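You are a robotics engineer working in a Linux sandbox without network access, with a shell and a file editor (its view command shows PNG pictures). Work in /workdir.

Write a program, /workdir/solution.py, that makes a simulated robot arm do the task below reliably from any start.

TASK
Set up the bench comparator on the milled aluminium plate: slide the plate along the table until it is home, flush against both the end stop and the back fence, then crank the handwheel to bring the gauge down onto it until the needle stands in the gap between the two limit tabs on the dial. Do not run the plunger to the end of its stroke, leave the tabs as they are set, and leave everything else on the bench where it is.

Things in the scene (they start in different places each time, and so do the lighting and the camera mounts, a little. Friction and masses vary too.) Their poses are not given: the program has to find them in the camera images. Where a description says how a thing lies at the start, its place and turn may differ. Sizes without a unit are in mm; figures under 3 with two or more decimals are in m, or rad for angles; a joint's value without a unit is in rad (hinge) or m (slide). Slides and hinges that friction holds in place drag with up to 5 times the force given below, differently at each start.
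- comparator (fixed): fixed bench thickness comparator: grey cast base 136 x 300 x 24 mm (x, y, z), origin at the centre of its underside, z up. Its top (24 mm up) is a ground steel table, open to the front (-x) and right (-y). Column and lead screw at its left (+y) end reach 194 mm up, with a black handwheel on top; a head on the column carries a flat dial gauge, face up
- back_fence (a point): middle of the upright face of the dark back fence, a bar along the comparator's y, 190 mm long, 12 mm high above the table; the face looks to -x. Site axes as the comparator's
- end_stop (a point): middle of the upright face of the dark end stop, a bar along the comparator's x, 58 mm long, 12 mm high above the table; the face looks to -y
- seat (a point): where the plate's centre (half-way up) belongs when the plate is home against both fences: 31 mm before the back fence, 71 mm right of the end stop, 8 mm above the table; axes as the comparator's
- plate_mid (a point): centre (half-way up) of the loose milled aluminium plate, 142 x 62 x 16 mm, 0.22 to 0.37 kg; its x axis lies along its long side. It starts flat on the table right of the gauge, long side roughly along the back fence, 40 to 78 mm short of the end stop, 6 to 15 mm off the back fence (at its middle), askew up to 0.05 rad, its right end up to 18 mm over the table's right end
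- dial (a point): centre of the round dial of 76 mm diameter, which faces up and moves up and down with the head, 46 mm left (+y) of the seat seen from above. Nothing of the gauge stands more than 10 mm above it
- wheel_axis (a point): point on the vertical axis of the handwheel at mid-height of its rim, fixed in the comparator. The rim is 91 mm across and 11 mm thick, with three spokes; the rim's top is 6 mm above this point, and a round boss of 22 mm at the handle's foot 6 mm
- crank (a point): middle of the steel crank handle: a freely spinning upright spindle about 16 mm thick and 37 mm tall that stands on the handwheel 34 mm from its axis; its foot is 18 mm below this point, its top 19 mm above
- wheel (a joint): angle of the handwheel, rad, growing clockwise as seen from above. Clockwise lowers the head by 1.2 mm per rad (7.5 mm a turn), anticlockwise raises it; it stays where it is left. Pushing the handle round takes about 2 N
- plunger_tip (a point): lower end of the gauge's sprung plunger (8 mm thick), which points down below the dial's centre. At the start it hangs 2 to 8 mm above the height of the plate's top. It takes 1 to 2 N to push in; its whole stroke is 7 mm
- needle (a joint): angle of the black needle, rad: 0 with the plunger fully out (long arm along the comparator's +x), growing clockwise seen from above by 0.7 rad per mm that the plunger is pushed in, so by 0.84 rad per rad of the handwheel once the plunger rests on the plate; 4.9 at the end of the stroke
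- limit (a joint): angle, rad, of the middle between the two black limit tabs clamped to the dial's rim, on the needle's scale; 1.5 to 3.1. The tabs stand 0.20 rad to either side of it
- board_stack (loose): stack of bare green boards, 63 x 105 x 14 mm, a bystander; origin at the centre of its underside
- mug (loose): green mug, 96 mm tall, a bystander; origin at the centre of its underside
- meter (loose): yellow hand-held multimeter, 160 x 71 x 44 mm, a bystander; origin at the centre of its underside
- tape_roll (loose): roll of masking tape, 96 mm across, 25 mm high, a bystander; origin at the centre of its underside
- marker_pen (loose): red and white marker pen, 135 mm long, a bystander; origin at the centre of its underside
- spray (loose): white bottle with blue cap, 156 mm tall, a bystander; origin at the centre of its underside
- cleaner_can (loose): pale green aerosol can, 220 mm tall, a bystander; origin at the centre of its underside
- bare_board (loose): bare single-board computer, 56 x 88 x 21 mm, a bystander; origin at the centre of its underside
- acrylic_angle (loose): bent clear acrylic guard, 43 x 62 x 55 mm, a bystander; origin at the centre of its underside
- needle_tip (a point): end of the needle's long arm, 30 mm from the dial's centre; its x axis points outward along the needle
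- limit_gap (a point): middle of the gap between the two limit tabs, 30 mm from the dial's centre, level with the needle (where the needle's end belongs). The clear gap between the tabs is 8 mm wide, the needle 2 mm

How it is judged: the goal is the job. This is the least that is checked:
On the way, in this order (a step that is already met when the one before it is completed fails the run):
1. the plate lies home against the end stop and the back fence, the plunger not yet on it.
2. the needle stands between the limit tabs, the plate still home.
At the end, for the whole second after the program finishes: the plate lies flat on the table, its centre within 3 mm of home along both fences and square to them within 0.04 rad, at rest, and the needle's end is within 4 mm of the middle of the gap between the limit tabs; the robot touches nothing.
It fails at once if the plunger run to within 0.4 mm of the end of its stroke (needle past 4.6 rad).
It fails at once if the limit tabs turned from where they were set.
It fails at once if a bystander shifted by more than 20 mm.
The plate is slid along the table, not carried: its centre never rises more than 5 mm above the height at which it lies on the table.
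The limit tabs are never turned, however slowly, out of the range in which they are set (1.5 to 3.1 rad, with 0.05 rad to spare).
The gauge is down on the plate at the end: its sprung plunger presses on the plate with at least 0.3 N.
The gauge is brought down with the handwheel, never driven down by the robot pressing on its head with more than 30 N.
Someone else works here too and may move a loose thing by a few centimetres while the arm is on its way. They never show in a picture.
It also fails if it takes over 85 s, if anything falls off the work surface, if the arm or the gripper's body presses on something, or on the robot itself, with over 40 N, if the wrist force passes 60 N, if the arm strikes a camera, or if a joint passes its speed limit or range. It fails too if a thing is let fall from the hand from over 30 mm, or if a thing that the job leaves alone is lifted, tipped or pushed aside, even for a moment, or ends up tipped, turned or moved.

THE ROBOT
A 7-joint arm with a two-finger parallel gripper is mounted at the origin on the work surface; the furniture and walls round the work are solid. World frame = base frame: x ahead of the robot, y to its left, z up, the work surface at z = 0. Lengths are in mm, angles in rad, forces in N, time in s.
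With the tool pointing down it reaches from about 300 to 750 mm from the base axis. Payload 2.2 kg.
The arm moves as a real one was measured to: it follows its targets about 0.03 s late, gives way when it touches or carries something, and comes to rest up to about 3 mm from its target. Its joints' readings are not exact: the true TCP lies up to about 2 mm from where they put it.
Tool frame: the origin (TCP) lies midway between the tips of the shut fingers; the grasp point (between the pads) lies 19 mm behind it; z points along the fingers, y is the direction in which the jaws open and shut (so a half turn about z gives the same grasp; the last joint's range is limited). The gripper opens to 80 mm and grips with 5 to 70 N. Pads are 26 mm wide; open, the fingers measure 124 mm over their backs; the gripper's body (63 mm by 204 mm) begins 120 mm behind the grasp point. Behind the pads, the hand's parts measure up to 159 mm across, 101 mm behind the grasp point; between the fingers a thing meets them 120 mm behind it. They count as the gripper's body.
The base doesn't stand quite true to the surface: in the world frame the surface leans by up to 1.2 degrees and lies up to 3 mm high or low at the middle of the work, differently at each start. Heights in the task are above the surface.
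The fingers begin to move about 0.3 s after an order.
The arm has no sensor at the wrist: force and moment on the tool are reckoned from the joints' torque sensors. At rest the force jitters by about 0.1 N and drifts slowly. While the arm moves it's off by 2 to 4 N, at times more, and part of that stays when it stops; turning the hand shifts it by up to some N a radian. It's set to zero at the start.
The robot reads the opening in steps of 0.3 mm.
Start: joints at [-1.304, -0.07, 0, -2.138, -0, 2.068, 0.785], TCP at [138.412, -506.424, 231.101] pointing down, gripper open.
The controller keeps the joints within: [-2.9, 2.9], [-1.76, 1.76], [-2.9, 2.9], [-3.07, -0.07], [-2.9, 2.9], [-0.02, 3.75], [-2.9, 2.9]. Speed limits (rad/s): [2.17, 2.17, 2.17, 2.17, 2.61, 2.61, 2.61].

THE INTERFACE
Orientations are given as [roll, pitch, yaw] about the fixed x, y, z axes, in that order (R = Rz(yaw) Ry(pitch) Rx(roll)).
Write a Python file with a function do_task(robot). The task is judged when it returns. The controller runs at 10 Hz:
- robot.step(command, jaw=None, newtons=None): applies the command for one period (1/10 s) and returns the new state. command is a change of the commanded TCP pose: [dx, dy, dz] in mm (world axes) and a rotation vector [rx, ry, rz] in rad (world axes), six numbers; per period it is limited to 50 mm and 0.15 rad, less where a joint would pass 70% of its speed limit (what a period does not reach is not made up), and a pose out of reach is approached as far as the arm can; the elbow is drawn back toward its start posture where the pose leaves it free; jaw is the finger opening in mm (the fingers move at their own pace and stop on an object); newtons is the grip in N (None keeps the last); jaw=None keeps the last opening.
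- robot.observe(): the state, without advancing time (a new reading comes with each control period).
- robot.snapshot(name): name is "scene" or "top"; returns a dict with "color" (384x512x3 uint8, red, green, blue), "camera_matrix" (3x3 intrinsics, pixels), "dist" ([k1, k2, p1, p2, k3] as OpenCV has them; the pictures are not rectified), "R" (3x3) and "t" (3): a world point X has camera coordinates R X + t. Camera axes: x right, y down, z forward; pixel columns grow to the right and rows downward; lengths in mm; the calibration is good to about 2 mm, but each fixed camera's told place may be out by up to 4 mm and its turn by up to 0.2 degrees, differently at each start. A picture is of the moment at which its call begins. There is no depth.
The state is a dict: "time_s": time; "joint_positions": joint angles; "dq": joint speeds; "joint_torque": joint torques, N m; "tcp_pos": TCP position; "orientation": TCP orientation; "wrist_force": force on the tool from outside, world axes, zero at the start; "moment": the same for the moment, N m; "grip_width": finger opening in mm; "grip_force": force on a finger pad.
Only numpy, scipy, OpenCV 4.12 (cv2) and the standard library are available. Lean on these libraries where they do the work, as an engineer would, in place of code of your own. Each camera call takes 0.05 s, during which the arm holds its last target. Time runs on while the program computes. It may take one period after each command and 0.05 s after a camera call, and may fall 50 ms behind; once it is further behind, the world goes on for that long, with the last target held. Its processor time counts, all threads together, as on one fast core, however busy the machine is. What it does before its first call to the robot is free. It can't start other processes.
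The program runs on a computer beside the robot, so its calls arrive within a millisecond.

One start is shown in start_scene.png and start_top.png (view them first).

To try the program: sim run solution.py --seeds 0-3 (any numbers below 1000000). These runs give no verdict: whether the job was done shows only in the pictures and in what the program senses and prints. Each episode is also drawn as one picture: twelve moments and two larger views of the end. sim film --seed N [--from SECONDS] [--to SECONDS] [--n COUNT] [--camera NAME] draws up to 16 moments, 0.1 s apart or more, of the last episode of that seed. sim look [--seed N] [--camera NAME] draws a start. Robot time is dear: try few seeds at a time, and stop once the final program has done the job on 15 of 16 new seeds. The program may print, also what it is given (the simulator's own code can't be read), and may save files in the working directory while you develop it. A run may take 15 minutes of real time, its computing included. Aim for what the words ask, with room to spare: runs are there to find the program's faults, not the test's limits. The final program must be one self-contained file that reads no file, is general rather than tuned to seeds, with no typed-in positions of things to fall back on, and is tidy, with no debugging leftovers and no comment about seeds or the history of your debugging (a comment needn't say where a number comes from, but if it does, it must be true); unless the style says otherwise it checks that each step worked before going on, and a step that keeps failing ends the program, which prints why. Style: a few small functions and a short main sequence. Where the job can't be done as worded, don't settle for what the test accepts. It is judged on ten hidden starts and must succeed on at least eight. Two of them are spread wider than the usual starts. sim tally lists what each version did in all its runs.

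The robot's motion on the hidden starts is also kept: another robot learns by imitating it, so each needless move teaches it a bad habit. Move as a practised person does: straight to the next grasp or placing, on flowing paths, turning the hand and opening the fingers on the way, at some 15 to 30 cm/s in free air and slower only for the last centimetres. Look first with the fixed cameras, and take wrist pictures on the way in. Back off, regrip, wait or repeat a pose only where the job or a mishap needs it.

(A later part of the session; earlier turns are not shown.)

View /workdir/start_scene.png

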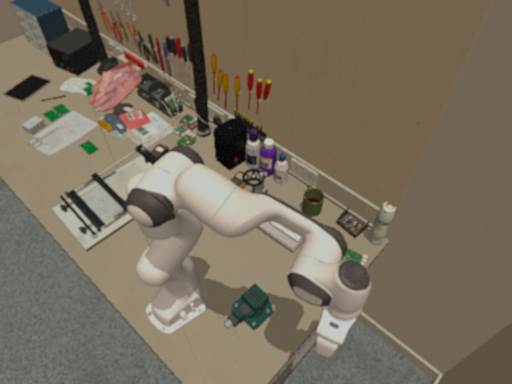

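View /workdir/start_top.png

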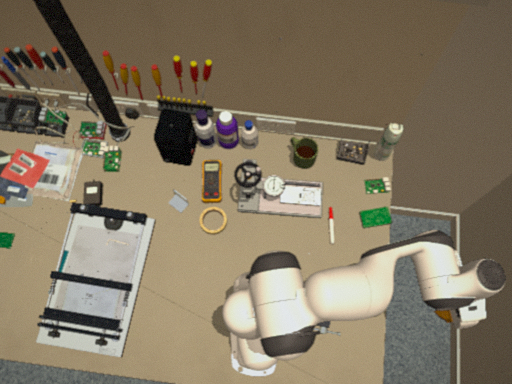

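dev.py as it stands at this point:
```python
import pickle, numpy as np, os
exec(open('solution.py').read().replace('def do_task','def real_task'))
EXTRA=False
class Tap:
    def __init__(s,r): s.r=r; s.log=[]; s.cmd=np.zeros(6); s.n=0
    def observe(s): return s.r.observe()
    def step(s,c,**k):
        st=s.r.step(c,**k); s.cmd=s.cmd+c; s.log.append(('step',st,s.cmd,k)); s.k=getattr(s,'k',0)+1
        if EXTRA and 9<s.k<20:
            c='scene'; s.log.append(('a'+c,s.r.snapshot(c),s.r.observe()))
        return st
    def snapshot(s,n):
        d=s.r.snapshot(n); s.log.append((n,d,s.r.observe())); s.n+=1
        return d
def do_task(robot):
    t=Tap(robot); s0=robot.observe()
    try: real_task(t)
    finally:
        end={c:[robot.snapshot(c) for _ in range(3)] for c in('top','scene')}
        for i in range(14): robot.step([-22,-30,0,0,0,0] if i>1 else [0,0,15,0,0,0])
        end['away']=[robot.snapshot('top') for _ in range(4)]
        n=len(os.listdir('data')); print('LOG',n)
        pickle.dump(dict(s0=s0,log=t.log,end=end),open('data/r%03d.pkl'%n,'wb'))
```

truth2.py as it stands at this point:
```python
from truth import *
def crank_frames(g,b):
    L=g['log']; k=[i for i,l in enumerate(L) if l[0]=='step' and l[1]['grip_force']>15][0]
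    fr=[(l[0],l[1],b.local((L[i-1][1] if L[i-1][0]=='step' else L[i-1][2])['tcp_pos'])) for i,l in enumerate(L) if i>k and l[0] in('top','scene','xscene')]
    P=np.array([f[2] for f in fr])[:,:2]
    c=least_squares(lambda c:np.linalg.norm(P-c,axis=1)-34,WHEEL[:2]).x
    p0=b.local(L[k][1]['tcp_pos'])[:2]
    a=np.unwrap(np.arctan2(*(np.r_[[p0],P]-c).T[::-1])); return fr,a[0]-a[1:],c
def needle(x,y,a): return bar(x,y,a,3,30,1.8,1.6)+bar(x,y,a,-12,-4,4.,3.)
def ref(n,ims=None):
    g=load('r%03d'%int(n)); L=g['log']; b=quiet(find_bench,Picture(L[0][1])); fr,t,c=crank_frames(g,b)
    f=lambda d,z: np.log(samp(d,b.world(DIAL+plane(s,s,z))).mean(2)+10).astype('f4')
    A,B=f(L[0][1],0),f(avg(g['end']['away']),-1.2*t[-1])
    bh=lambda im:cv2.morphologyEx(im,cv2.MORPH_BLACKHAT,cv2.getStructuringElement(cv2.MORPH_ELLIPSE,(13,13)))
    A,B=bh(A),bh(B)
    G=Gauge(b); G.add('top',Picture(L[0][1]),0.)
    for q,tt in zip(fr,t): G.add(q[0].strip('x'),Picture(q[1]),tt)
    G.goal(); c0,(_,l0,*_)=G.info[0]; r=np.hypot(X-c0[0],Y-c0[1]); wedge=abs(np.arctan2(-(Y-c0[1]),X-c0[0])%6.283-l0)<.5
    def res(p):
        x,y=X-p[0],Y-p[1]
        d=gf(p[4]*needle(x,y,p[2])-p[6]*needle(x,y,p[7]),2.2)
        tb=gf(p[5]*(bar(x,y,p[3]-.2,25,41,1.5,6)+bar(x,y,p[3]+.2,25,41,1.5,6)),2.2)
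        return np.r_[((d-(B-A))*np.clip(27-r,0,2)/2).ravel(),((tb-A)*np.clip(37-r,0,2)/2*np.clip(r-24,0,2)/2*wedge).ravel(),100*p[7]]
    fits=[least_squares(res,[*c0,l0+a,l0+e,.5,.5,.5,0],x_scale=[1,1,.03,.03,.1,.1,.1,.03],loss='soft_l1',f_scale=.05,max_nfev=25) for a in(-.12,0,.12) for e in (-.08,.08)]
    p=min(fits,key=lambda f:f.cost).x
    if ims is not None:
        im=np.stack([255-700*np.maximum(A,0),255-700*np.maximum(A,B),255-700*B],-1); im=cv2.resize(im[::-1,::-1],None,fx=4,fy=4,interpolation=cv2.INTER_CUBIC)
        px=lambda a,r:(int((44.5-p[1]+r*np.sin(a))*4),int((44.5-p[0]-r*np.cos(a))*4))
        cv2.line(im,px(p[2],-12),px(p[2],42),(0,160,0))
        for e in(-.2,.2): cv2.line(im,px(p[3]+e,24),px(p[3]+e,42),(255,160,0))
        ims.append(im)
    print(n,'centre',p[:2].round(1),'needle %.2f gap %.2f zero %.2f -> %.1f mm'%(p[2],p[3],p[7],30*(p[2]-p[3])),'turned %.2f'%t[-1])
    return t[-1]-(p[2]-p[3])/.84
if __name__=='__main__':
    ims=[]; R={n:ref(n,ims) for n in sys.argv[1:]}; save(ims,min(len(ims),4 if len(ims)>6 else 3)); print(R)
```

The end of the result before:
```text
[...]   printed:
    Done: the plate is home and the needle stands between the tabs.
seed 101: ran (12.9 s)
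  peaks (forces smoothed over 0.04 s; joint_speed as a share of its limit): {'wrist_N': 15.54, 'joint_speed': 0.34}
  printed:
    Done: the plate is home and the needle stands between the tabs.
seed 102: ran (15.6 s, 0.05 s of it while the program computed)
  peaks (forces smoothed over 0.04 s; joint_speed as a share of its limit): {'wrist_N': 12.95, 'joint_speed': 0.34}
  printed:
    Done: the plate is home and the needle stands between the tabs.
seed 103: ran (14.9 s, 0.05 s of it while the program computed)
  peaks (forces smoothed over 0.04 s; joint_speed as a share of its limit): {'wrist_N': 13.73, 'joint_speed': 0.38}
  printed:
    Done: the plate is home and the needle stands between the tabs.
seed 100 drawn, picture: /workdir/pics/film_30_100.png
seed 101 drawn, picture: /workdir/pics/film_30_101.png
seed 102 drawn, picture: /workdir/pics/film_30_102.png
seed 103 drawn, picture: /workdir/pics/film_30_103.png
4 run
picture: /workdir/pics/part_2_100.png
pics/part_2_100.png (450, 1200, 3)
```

```bash
cd /workdir; sim run solution.py --seeds 104-115 | grep -v drawn; cat > ends.py <<'E'
import cv2,glob,sys,numpy as np
ims=[]
for s in range(int(sys.argv[1]),int(sys.argv[2])+1):
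    im=cv2.imread(glob.glob('pics/film_*_%d.png'%s)[-1])[675:]
    a=im[150:290,250:430]; b=im[180:320,830:1010]
    t=cv2.resize(np.hstack([a,b]),None,fx=2.6,fy=2.6,interpolation=cv2.INTER_CUBIC); cv2.putText(t,str(s),(5,25),0,.9,(0,255,255),2); ims.append(t)
cv2.imwrite(sys.argv[3],np.vstack([np.hstack(ims[i:i+2]) for i in range(0,len(ims),2)]))
E
python3 ends.py 100 107 o.png; python3 ends.py 108 115 o2.png; sim tally | tail -4
```

View /workdir/o.png

View /workdir/o2.png

```text
seed 104: ran (14.6 s, 0.05 s of it while the program computed)
  peaks (forces smoothed over 0.04 s; joint_speed as a share of its limit): {'wrist_N': 16.69, 'joint_speed': 0.37}
  printed:
    Done: the plate is home and the needle stands between the tabs.
seed 105: ran (14.1 s, 0.05 s of it while the program computed)
  peaks (forces smoothed over 0.04 s; joint_speed as a share of its limit): {'wrist_N': 17.02, 'joint_speed': 0.34}
  printed:
    Done: the plate is home and the needle stands between the tabs.
seed 106: ran (15.2 s, 0.05 s of it while the program computed)
  peaks (forces smoothed over 0.04 s; joint_speed as a share of its limit): {'wrist_N': 16.86, 'joint_speed': 0.3}
  printed:
    Done: the plate is home and the needle stands between the tabs.
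seed 107: ran (15.35 s, 0.05 s of it while the program computed)
  peaks (forces smoothed over 0.04 s; joint_speed as a share of its limit): {'wrist_N': 14.19, 'joint_speed': 0.29}
  printed:
    Done: the plate is home and the needle stands between the tabs.
seed 108: ran (15.1 s, 0.05 s of it while the program computed)
  peaks (forces smoothed over 0.04 s; joint_speed as a share of its limit): {'wrist_N': 15.71, 'joint_speed': 0.3}
  printed:
    Done: the plate is home and the needle stands between the tabs.
seed 109: ran (14.35 s)
  peaks (forces smoothed over 0.04 s; joint_speed as a share of its limit): {'wrist_N': 16.05, 'joint_speed': 0.33}
  printed:
    Done: the plate is home and the needle stands between the tabs.
seed 110: ran (15.65 s, 0.05 s of it while the program computed)
  peaks (forces smoothed over 0.04 s; joint_speed as a share of its limit): {'wrist_N': 17.56, 'joint_speed': 0.29}
  printed:
    Done: the plate is home and the needle stands between the tabs.
seed 111: ran (14.0 s)
  peaks (forces smoothed over 0.04 s; joint_speed as a share of its limit): {'wrist_N': 14.28, 'joint_speed': 0.34}
  printed:
    Done: the plate is home and the needle stands between the tabs.
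seed 112: ran (15.7 s, 0.05 s of it while the program computed)
  peaks (forces smoothed over 0.04 s; joint_speed as a share of its limit): {'wrist_N': 18.03, 'joint_speed': 0.35}
  printed:
    Done: the plate is home and the needle stands between the tabs.
seed 113: ran (14.15 s)
  peaks (forces smoothed over 0.04 s; joint_speed as a share of its limit): {'wrist_N': 15.94, 'joint_speed': 0.33}
  printed:
    Done: the plate is home and the needle stands between the tabs.
seed 114: ran (14.3 s, 0.05 s of it while the program computed)
  peaks (forces smoothed over 0.04 s; joint_speed as a share of its limit): {'wrist_N': 14.69, 'joint_speed': 0.34}
  printed:
    Done: the plate is home and the needle stands between the tabs.
seed 115: ran (15.6 s)
  peaks (forces smoothed over 0.04 s; joint_speed as a share of its limit): {'wrist_N': 14.17, 'joint_speed': 0.33}
  printed:
    Done: the plate is home and the needle stands between the tabs.
12 run
version 9, f1.py: 1 runs, on seeds 30; peak wrist force 14 N, highest fall 0 mm, largest shift of a thing to be left alone 0 mm
version 10, f2.py: 1 runs, on seeds 31; peak wrist force 14 N, highest fall 0 mm, largest shift of a thing to be left alone 0 mm
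version 11, f3.py: 1 runs, on seeds 32; peak wrist force 14 N, highest fall 0 mm, largest shift of a thing to be left alone 0 mm
version 12, solution.py as it stands: 16 runs, on seeds 100-115; peak wrist force 18 N, highest fall 0 mm, largest shift of a thing to be left alone 0 mm
```

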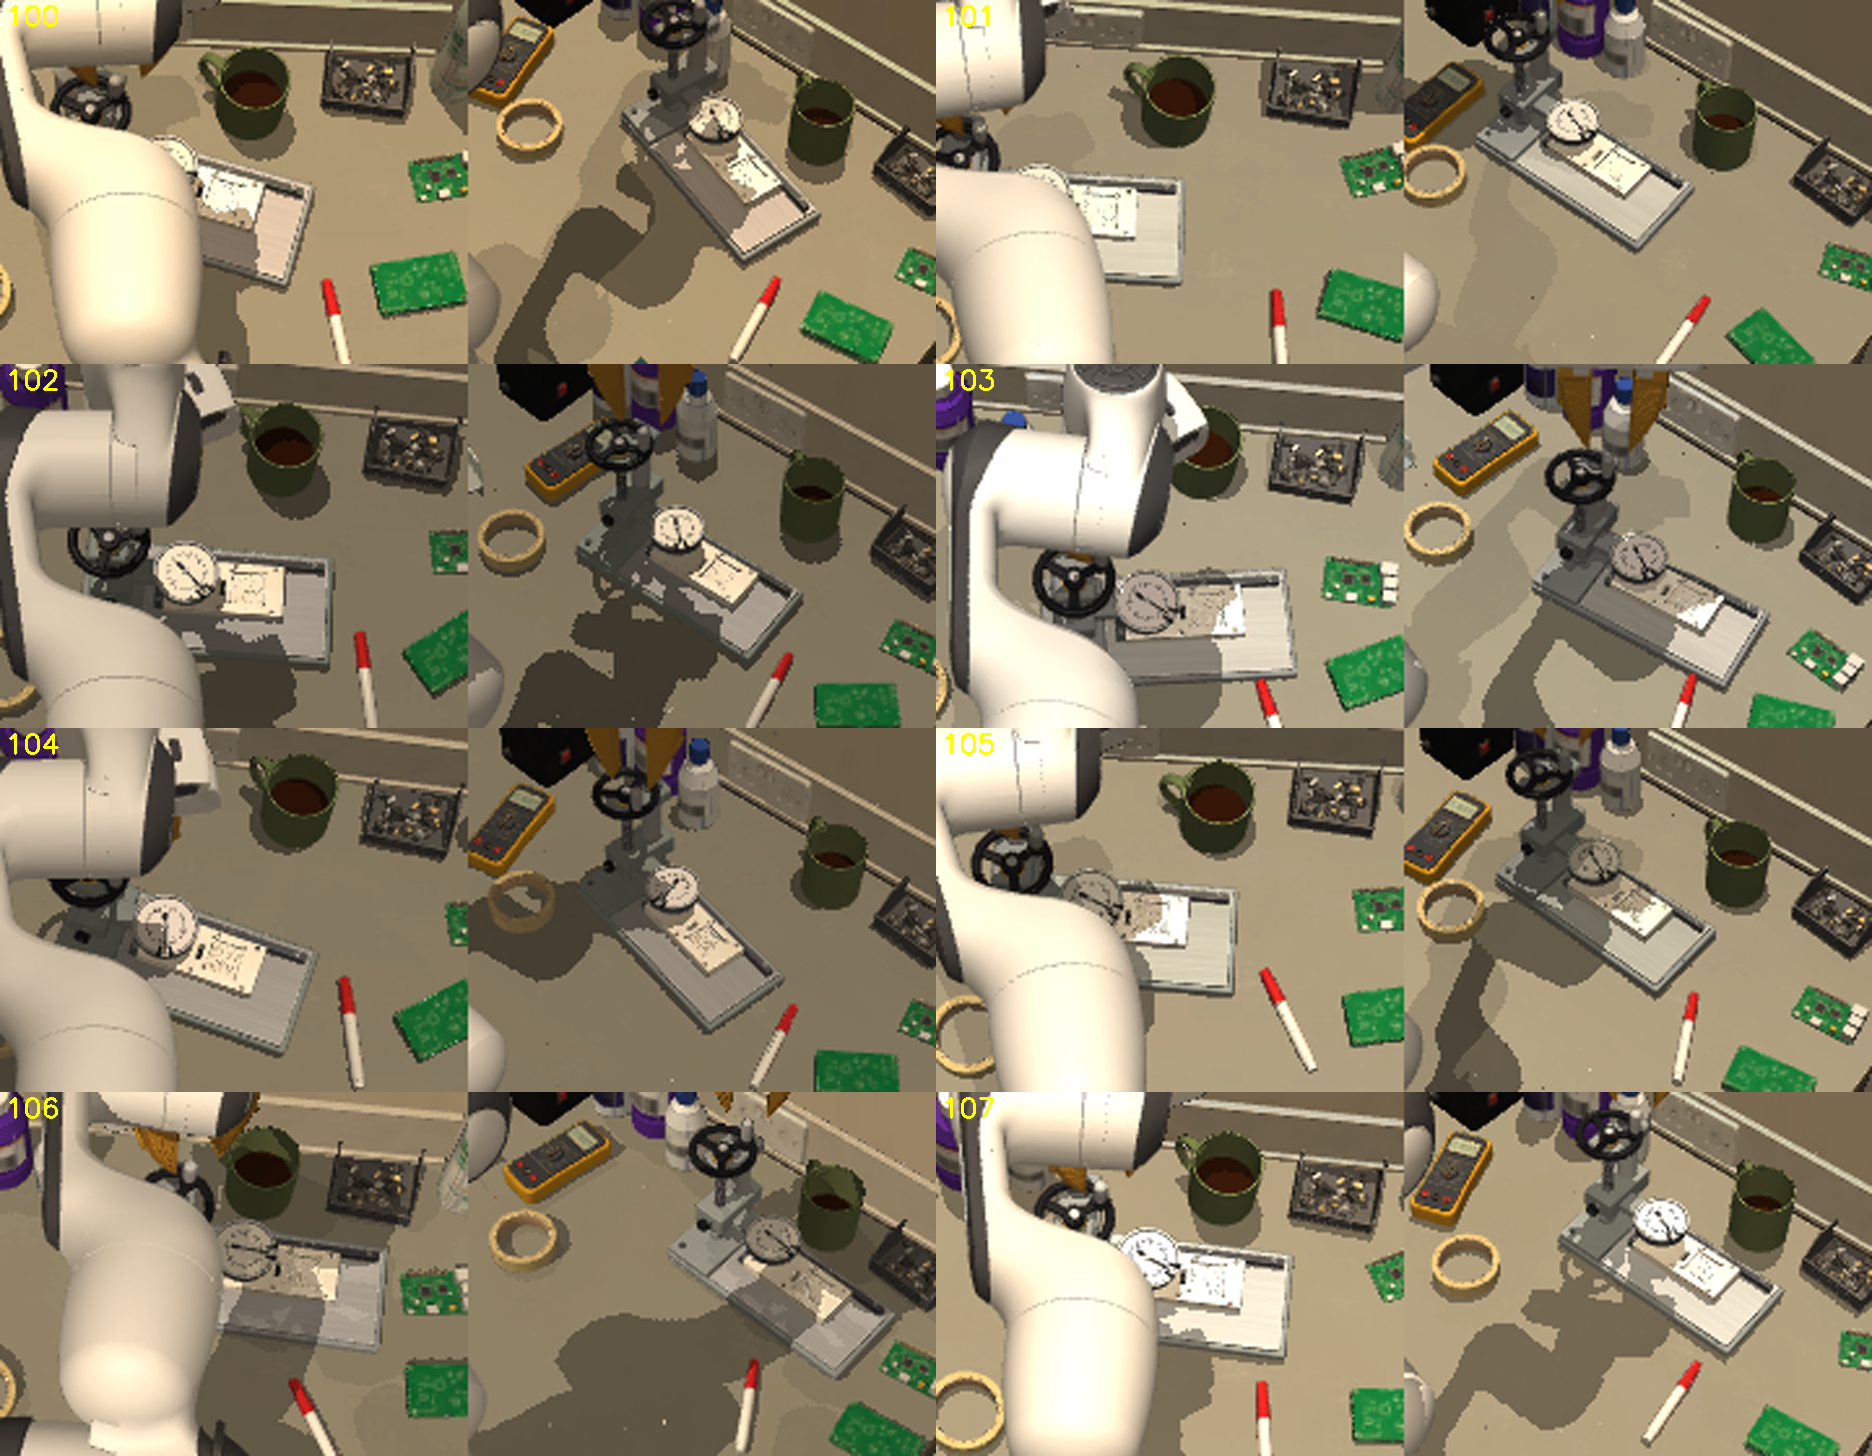

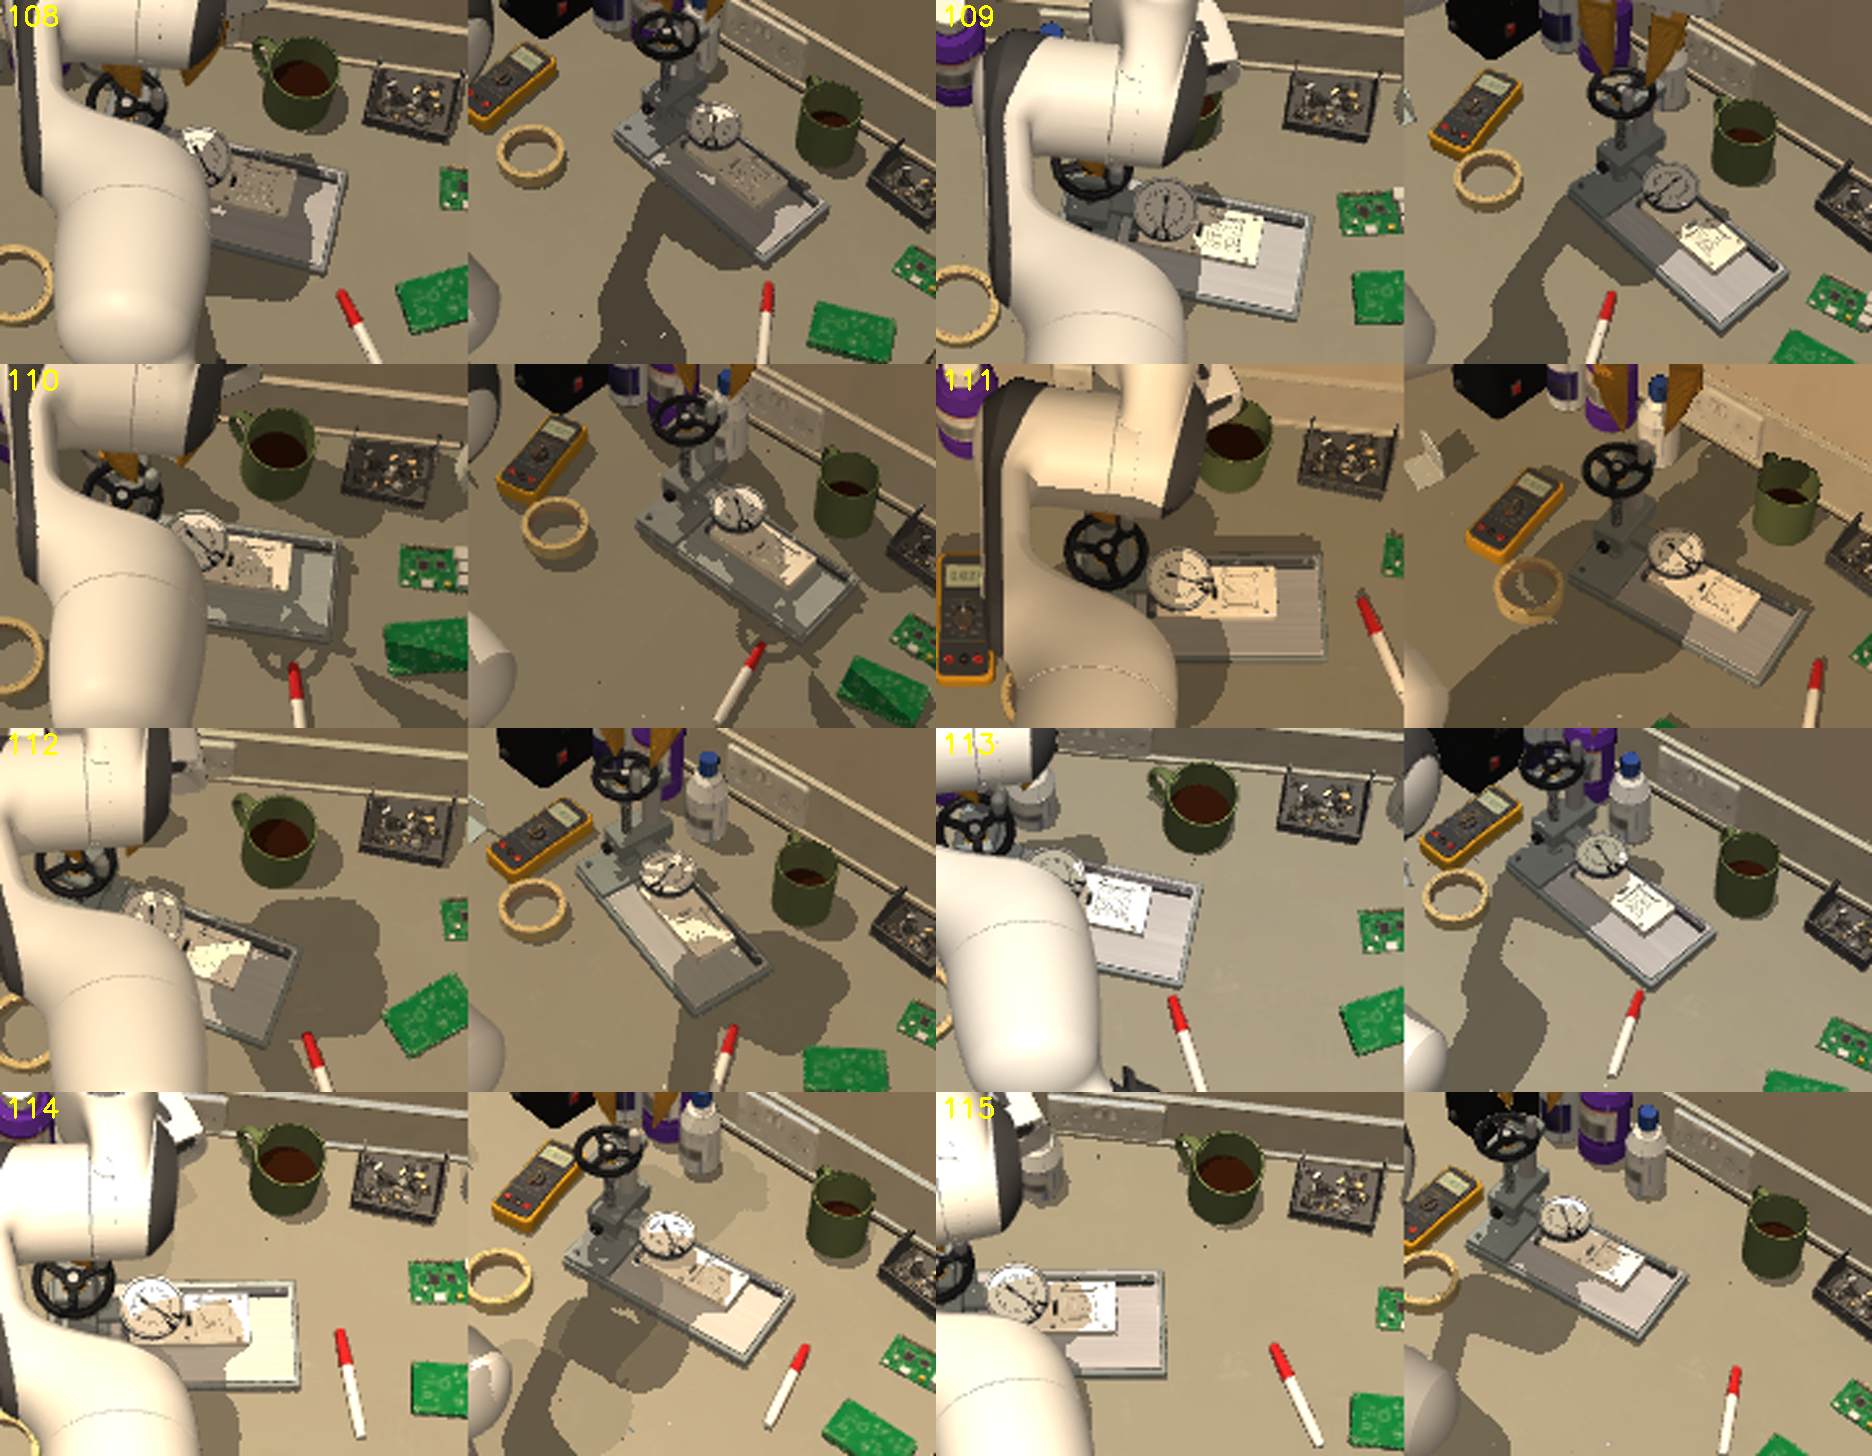

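```bash
cd /workdir; python3 - <<'E'
import cv2,glob,numpy as np
c=[(716,118),(1573,120),(679,528),(1639,555),(672,888),(1595,860),(772,1240),(1661,1220),(714,126),(1671,186),(738,508),(1676,552),(668,873),(1602,855),(667,1233),(1565,1216)]
ims=[]
for k,(u,v) in enumerate(c):
    im=cv2.imread(glob.glob('pics/film_*_%d.png'%(100+k))[-1])[675:]
    x=int(830+(u%936-468)/2.6); y=int(180+(v%364)/2.6)
    t=cv2.resize(im[y-15:y+16,x-15:x+16].astype('f4'),None,fx=12,fy=12,interpolation=cv2.INTER_CUBIC); t=(t*245/np.percentile(t,92)).clip(0,255).astype('u1'); cv2.putText(t,str(100+k),(5,25),0,.9,(0,255,255),2); ims.append(t)
cv2.imwrite('o.png',np.vstack([np.hstack(ims[i:i+4]) for i in range(0,16,4)]))
E
mkdir -p dev && mv data grab.py v.py v2.py u.py m.py m2.py per.py t?.py sweep.py dev.py dev2.py pl.py dv.py clr.py truth*.py shape.py fv.py ck.py f?.py ends.py sol_dbg.py res.pkl o2.png dev/; rm -rf __pycache__; grep -n "print\|seed\|peak" solution.py; wc -l solution.py; sim tally | tail -1
```

View /workdir/o.png

```text
373:        print("Done: the plate is home and the needle stands between the tabs.")
375:        print("Stopped:", failure)
375 solution.py
version 12, solution.py as it stands: 16 runs, on seeds 100-115; peak wrist force 18 N, highest fall 0 mm, largest shift of a thing to be left alone 0 mm
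mv: cannot stat 'fv.py': No such file or directory
```

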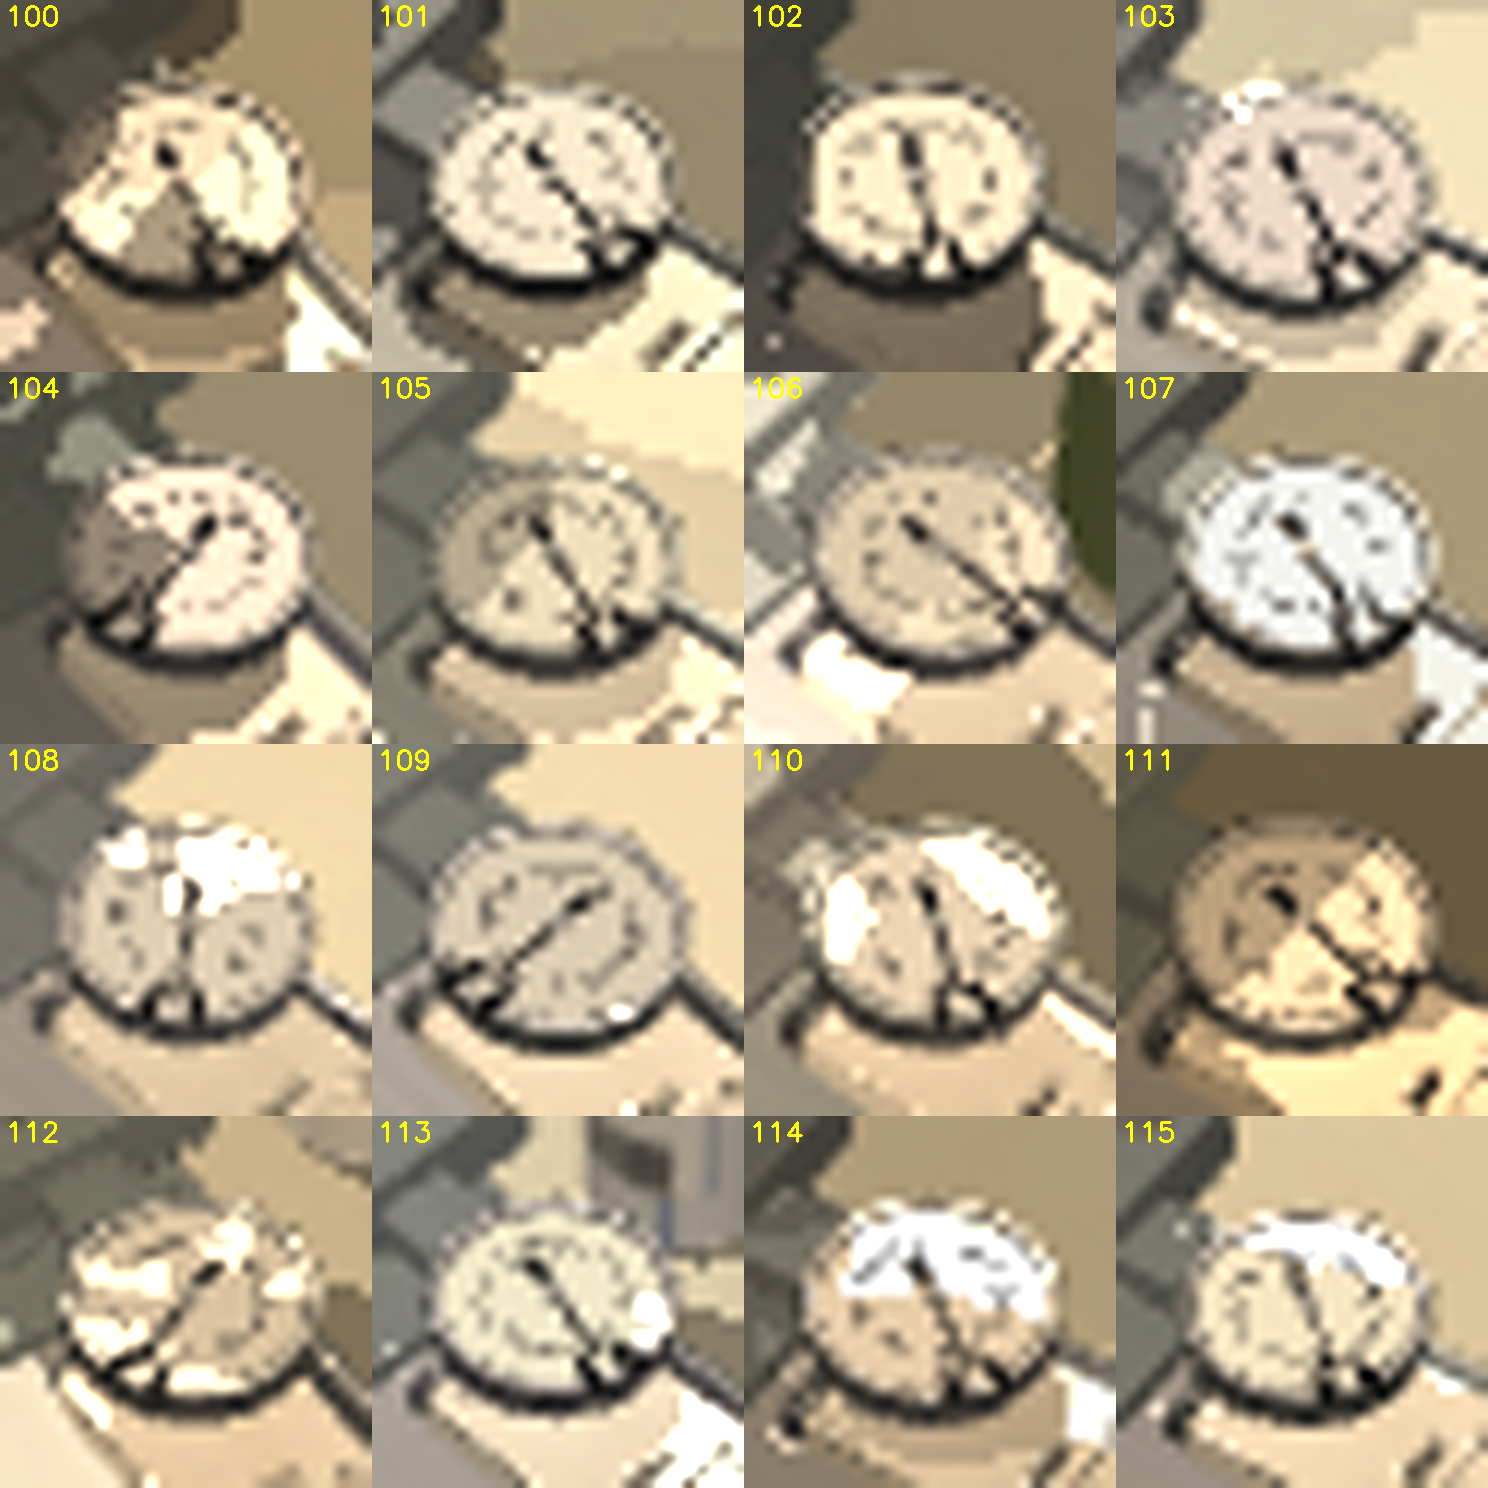

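```bash
cd /workdir; mv dev/data . ; cp dev/{dev,u,truth,truth2,sol_dbg}.py .; sim run dev.py --seeds 107 | grep -E "ran|LOG"; sim run dev.py --seeds 115 | grep -E "ran|LOG"; sed -i 's/\[\*c0,l0+a/[*c0[::-1],l0+a/; s/G.info\[0\]; r=np.hypot(X-c0\[0\],Y-c0\[1\]); wedge=abs(np.arctan2(-(Y-c0\[1\]),X-c0\[0\])/G.info[0]; r=np.hypot(X-c0[1],Y-c0[0]); wedge=abs(np.arctan2(-(Y-c0[0]),X-c0[1])/' truth2.py; python3 truth2.py 26 27 23 24 25 17 18 19 20 21 22
```

View /workdir/o.png

```text
seed 107: ran (17.38 s, 0.08 s of it while the program computed)
    LOG 26
seed 115: ran (17.87 s, 0.07 s of it while the program computed)
    LOG 27
26 centre [ 3.4 -2.8] needle 1.93 gap 1.92 zero -0.00 -> 0.3 mm turned 9.00
27 centre [ 2.6 -0.9] needle 2.20 gap 2.16 zero -0.00 -> 1.1 mm turned 8.73
23 centre [ 1.2 -2.5] needle 1.96 gap 1.91 zero -0.00 -> 1.4 mm turned 4.93
24 centre [ 2.7 -0.7] needle 2.00 gap 1.96 zero -0.00 -> 1.1 mm turned 4.79
25 centre [ 1.  -0.1] needle 2.21 gap 2.22 zero -0.00 -> -0.2 mm turned 5.84
17 centre [ 0.2 -2.5] needle 2.55 gap 2.56 zero -0.00 -> -0.3 mm turned 5.61
18 centre [ 3.8 -2.3] needle 1.73 gap 1.74 zero 0.00 -> -0.3 mm turned 7.86
19 centre [ 0.9 -3.1] needle 2.35 gap 2.22 zero -0.00 -> 4.0 mm turned 6.44
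20 centre [ 2.1 -0.9] needle 2.31 gap 2.28 zero -0.00 -> 1.0 mm turned 6.88
21 centre [3.3 0.4] needle 2.24 gap 2.22 zero -0.00 -> 0.6 mm turned 9.46
22 centre [ 3.9 -1.6] needle 2.59 gap 2.60 zero -0.00 -> -0.3 mm turned 10.22
{'26': np.float64(8.992141244337045), '27': np.float64(8.687007522224613), '23': np.float64(4.8758778921041035), '24': np.float64(4.747830243699289), '25': np.float64(5.850202739208249), '17': np.float64(5.621381975101483), '18': np.float64(7.871357427409695), '19': np.float64(6.275176539037695), '20': np.float64(6.835061273423614), '21': np.float64(9.43940162528309), '22': np.float64(10.227469285906965)}
```

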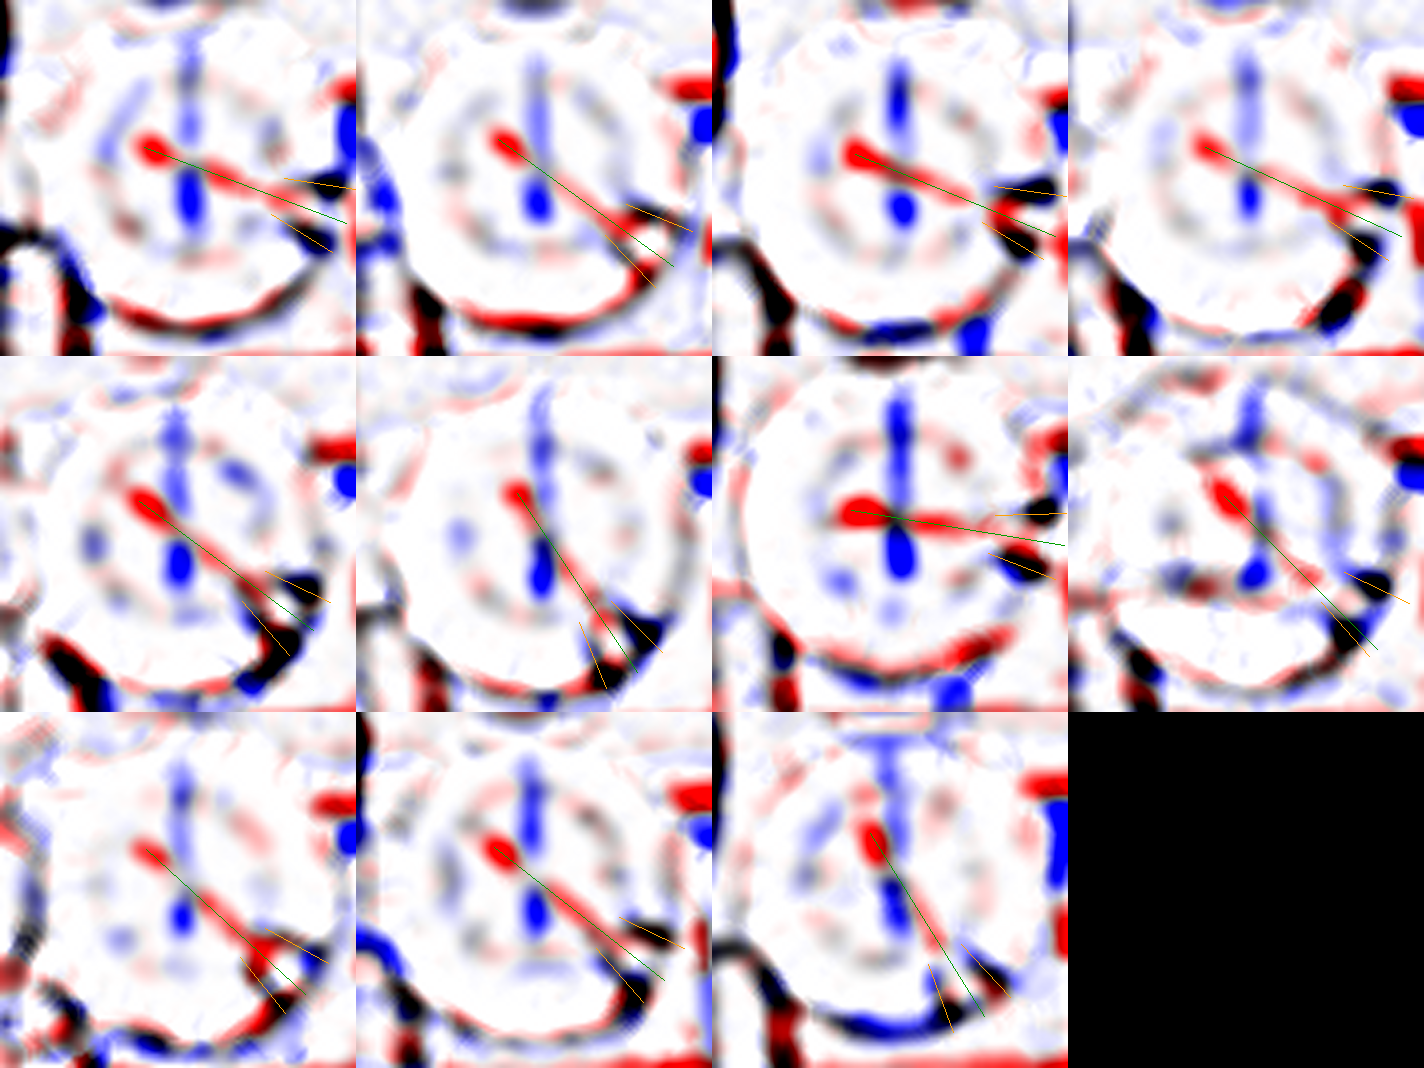

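```bash
cd /workdir; mv data dev.py u.py truth.py truth2.py sol_dbg.py o.png dev/; rm -rf __pycache__; ls; sim tally | grep "as it stands"
```

```text
dev
pics
solution.py
start_scene.png
start_top.png
version 12, solution.py as it stands: 16 runs, on seeds 100-115; peak wrist force 18 N, highest fall 0 mm, largest shift of a thing to be left alone 0 mm
```

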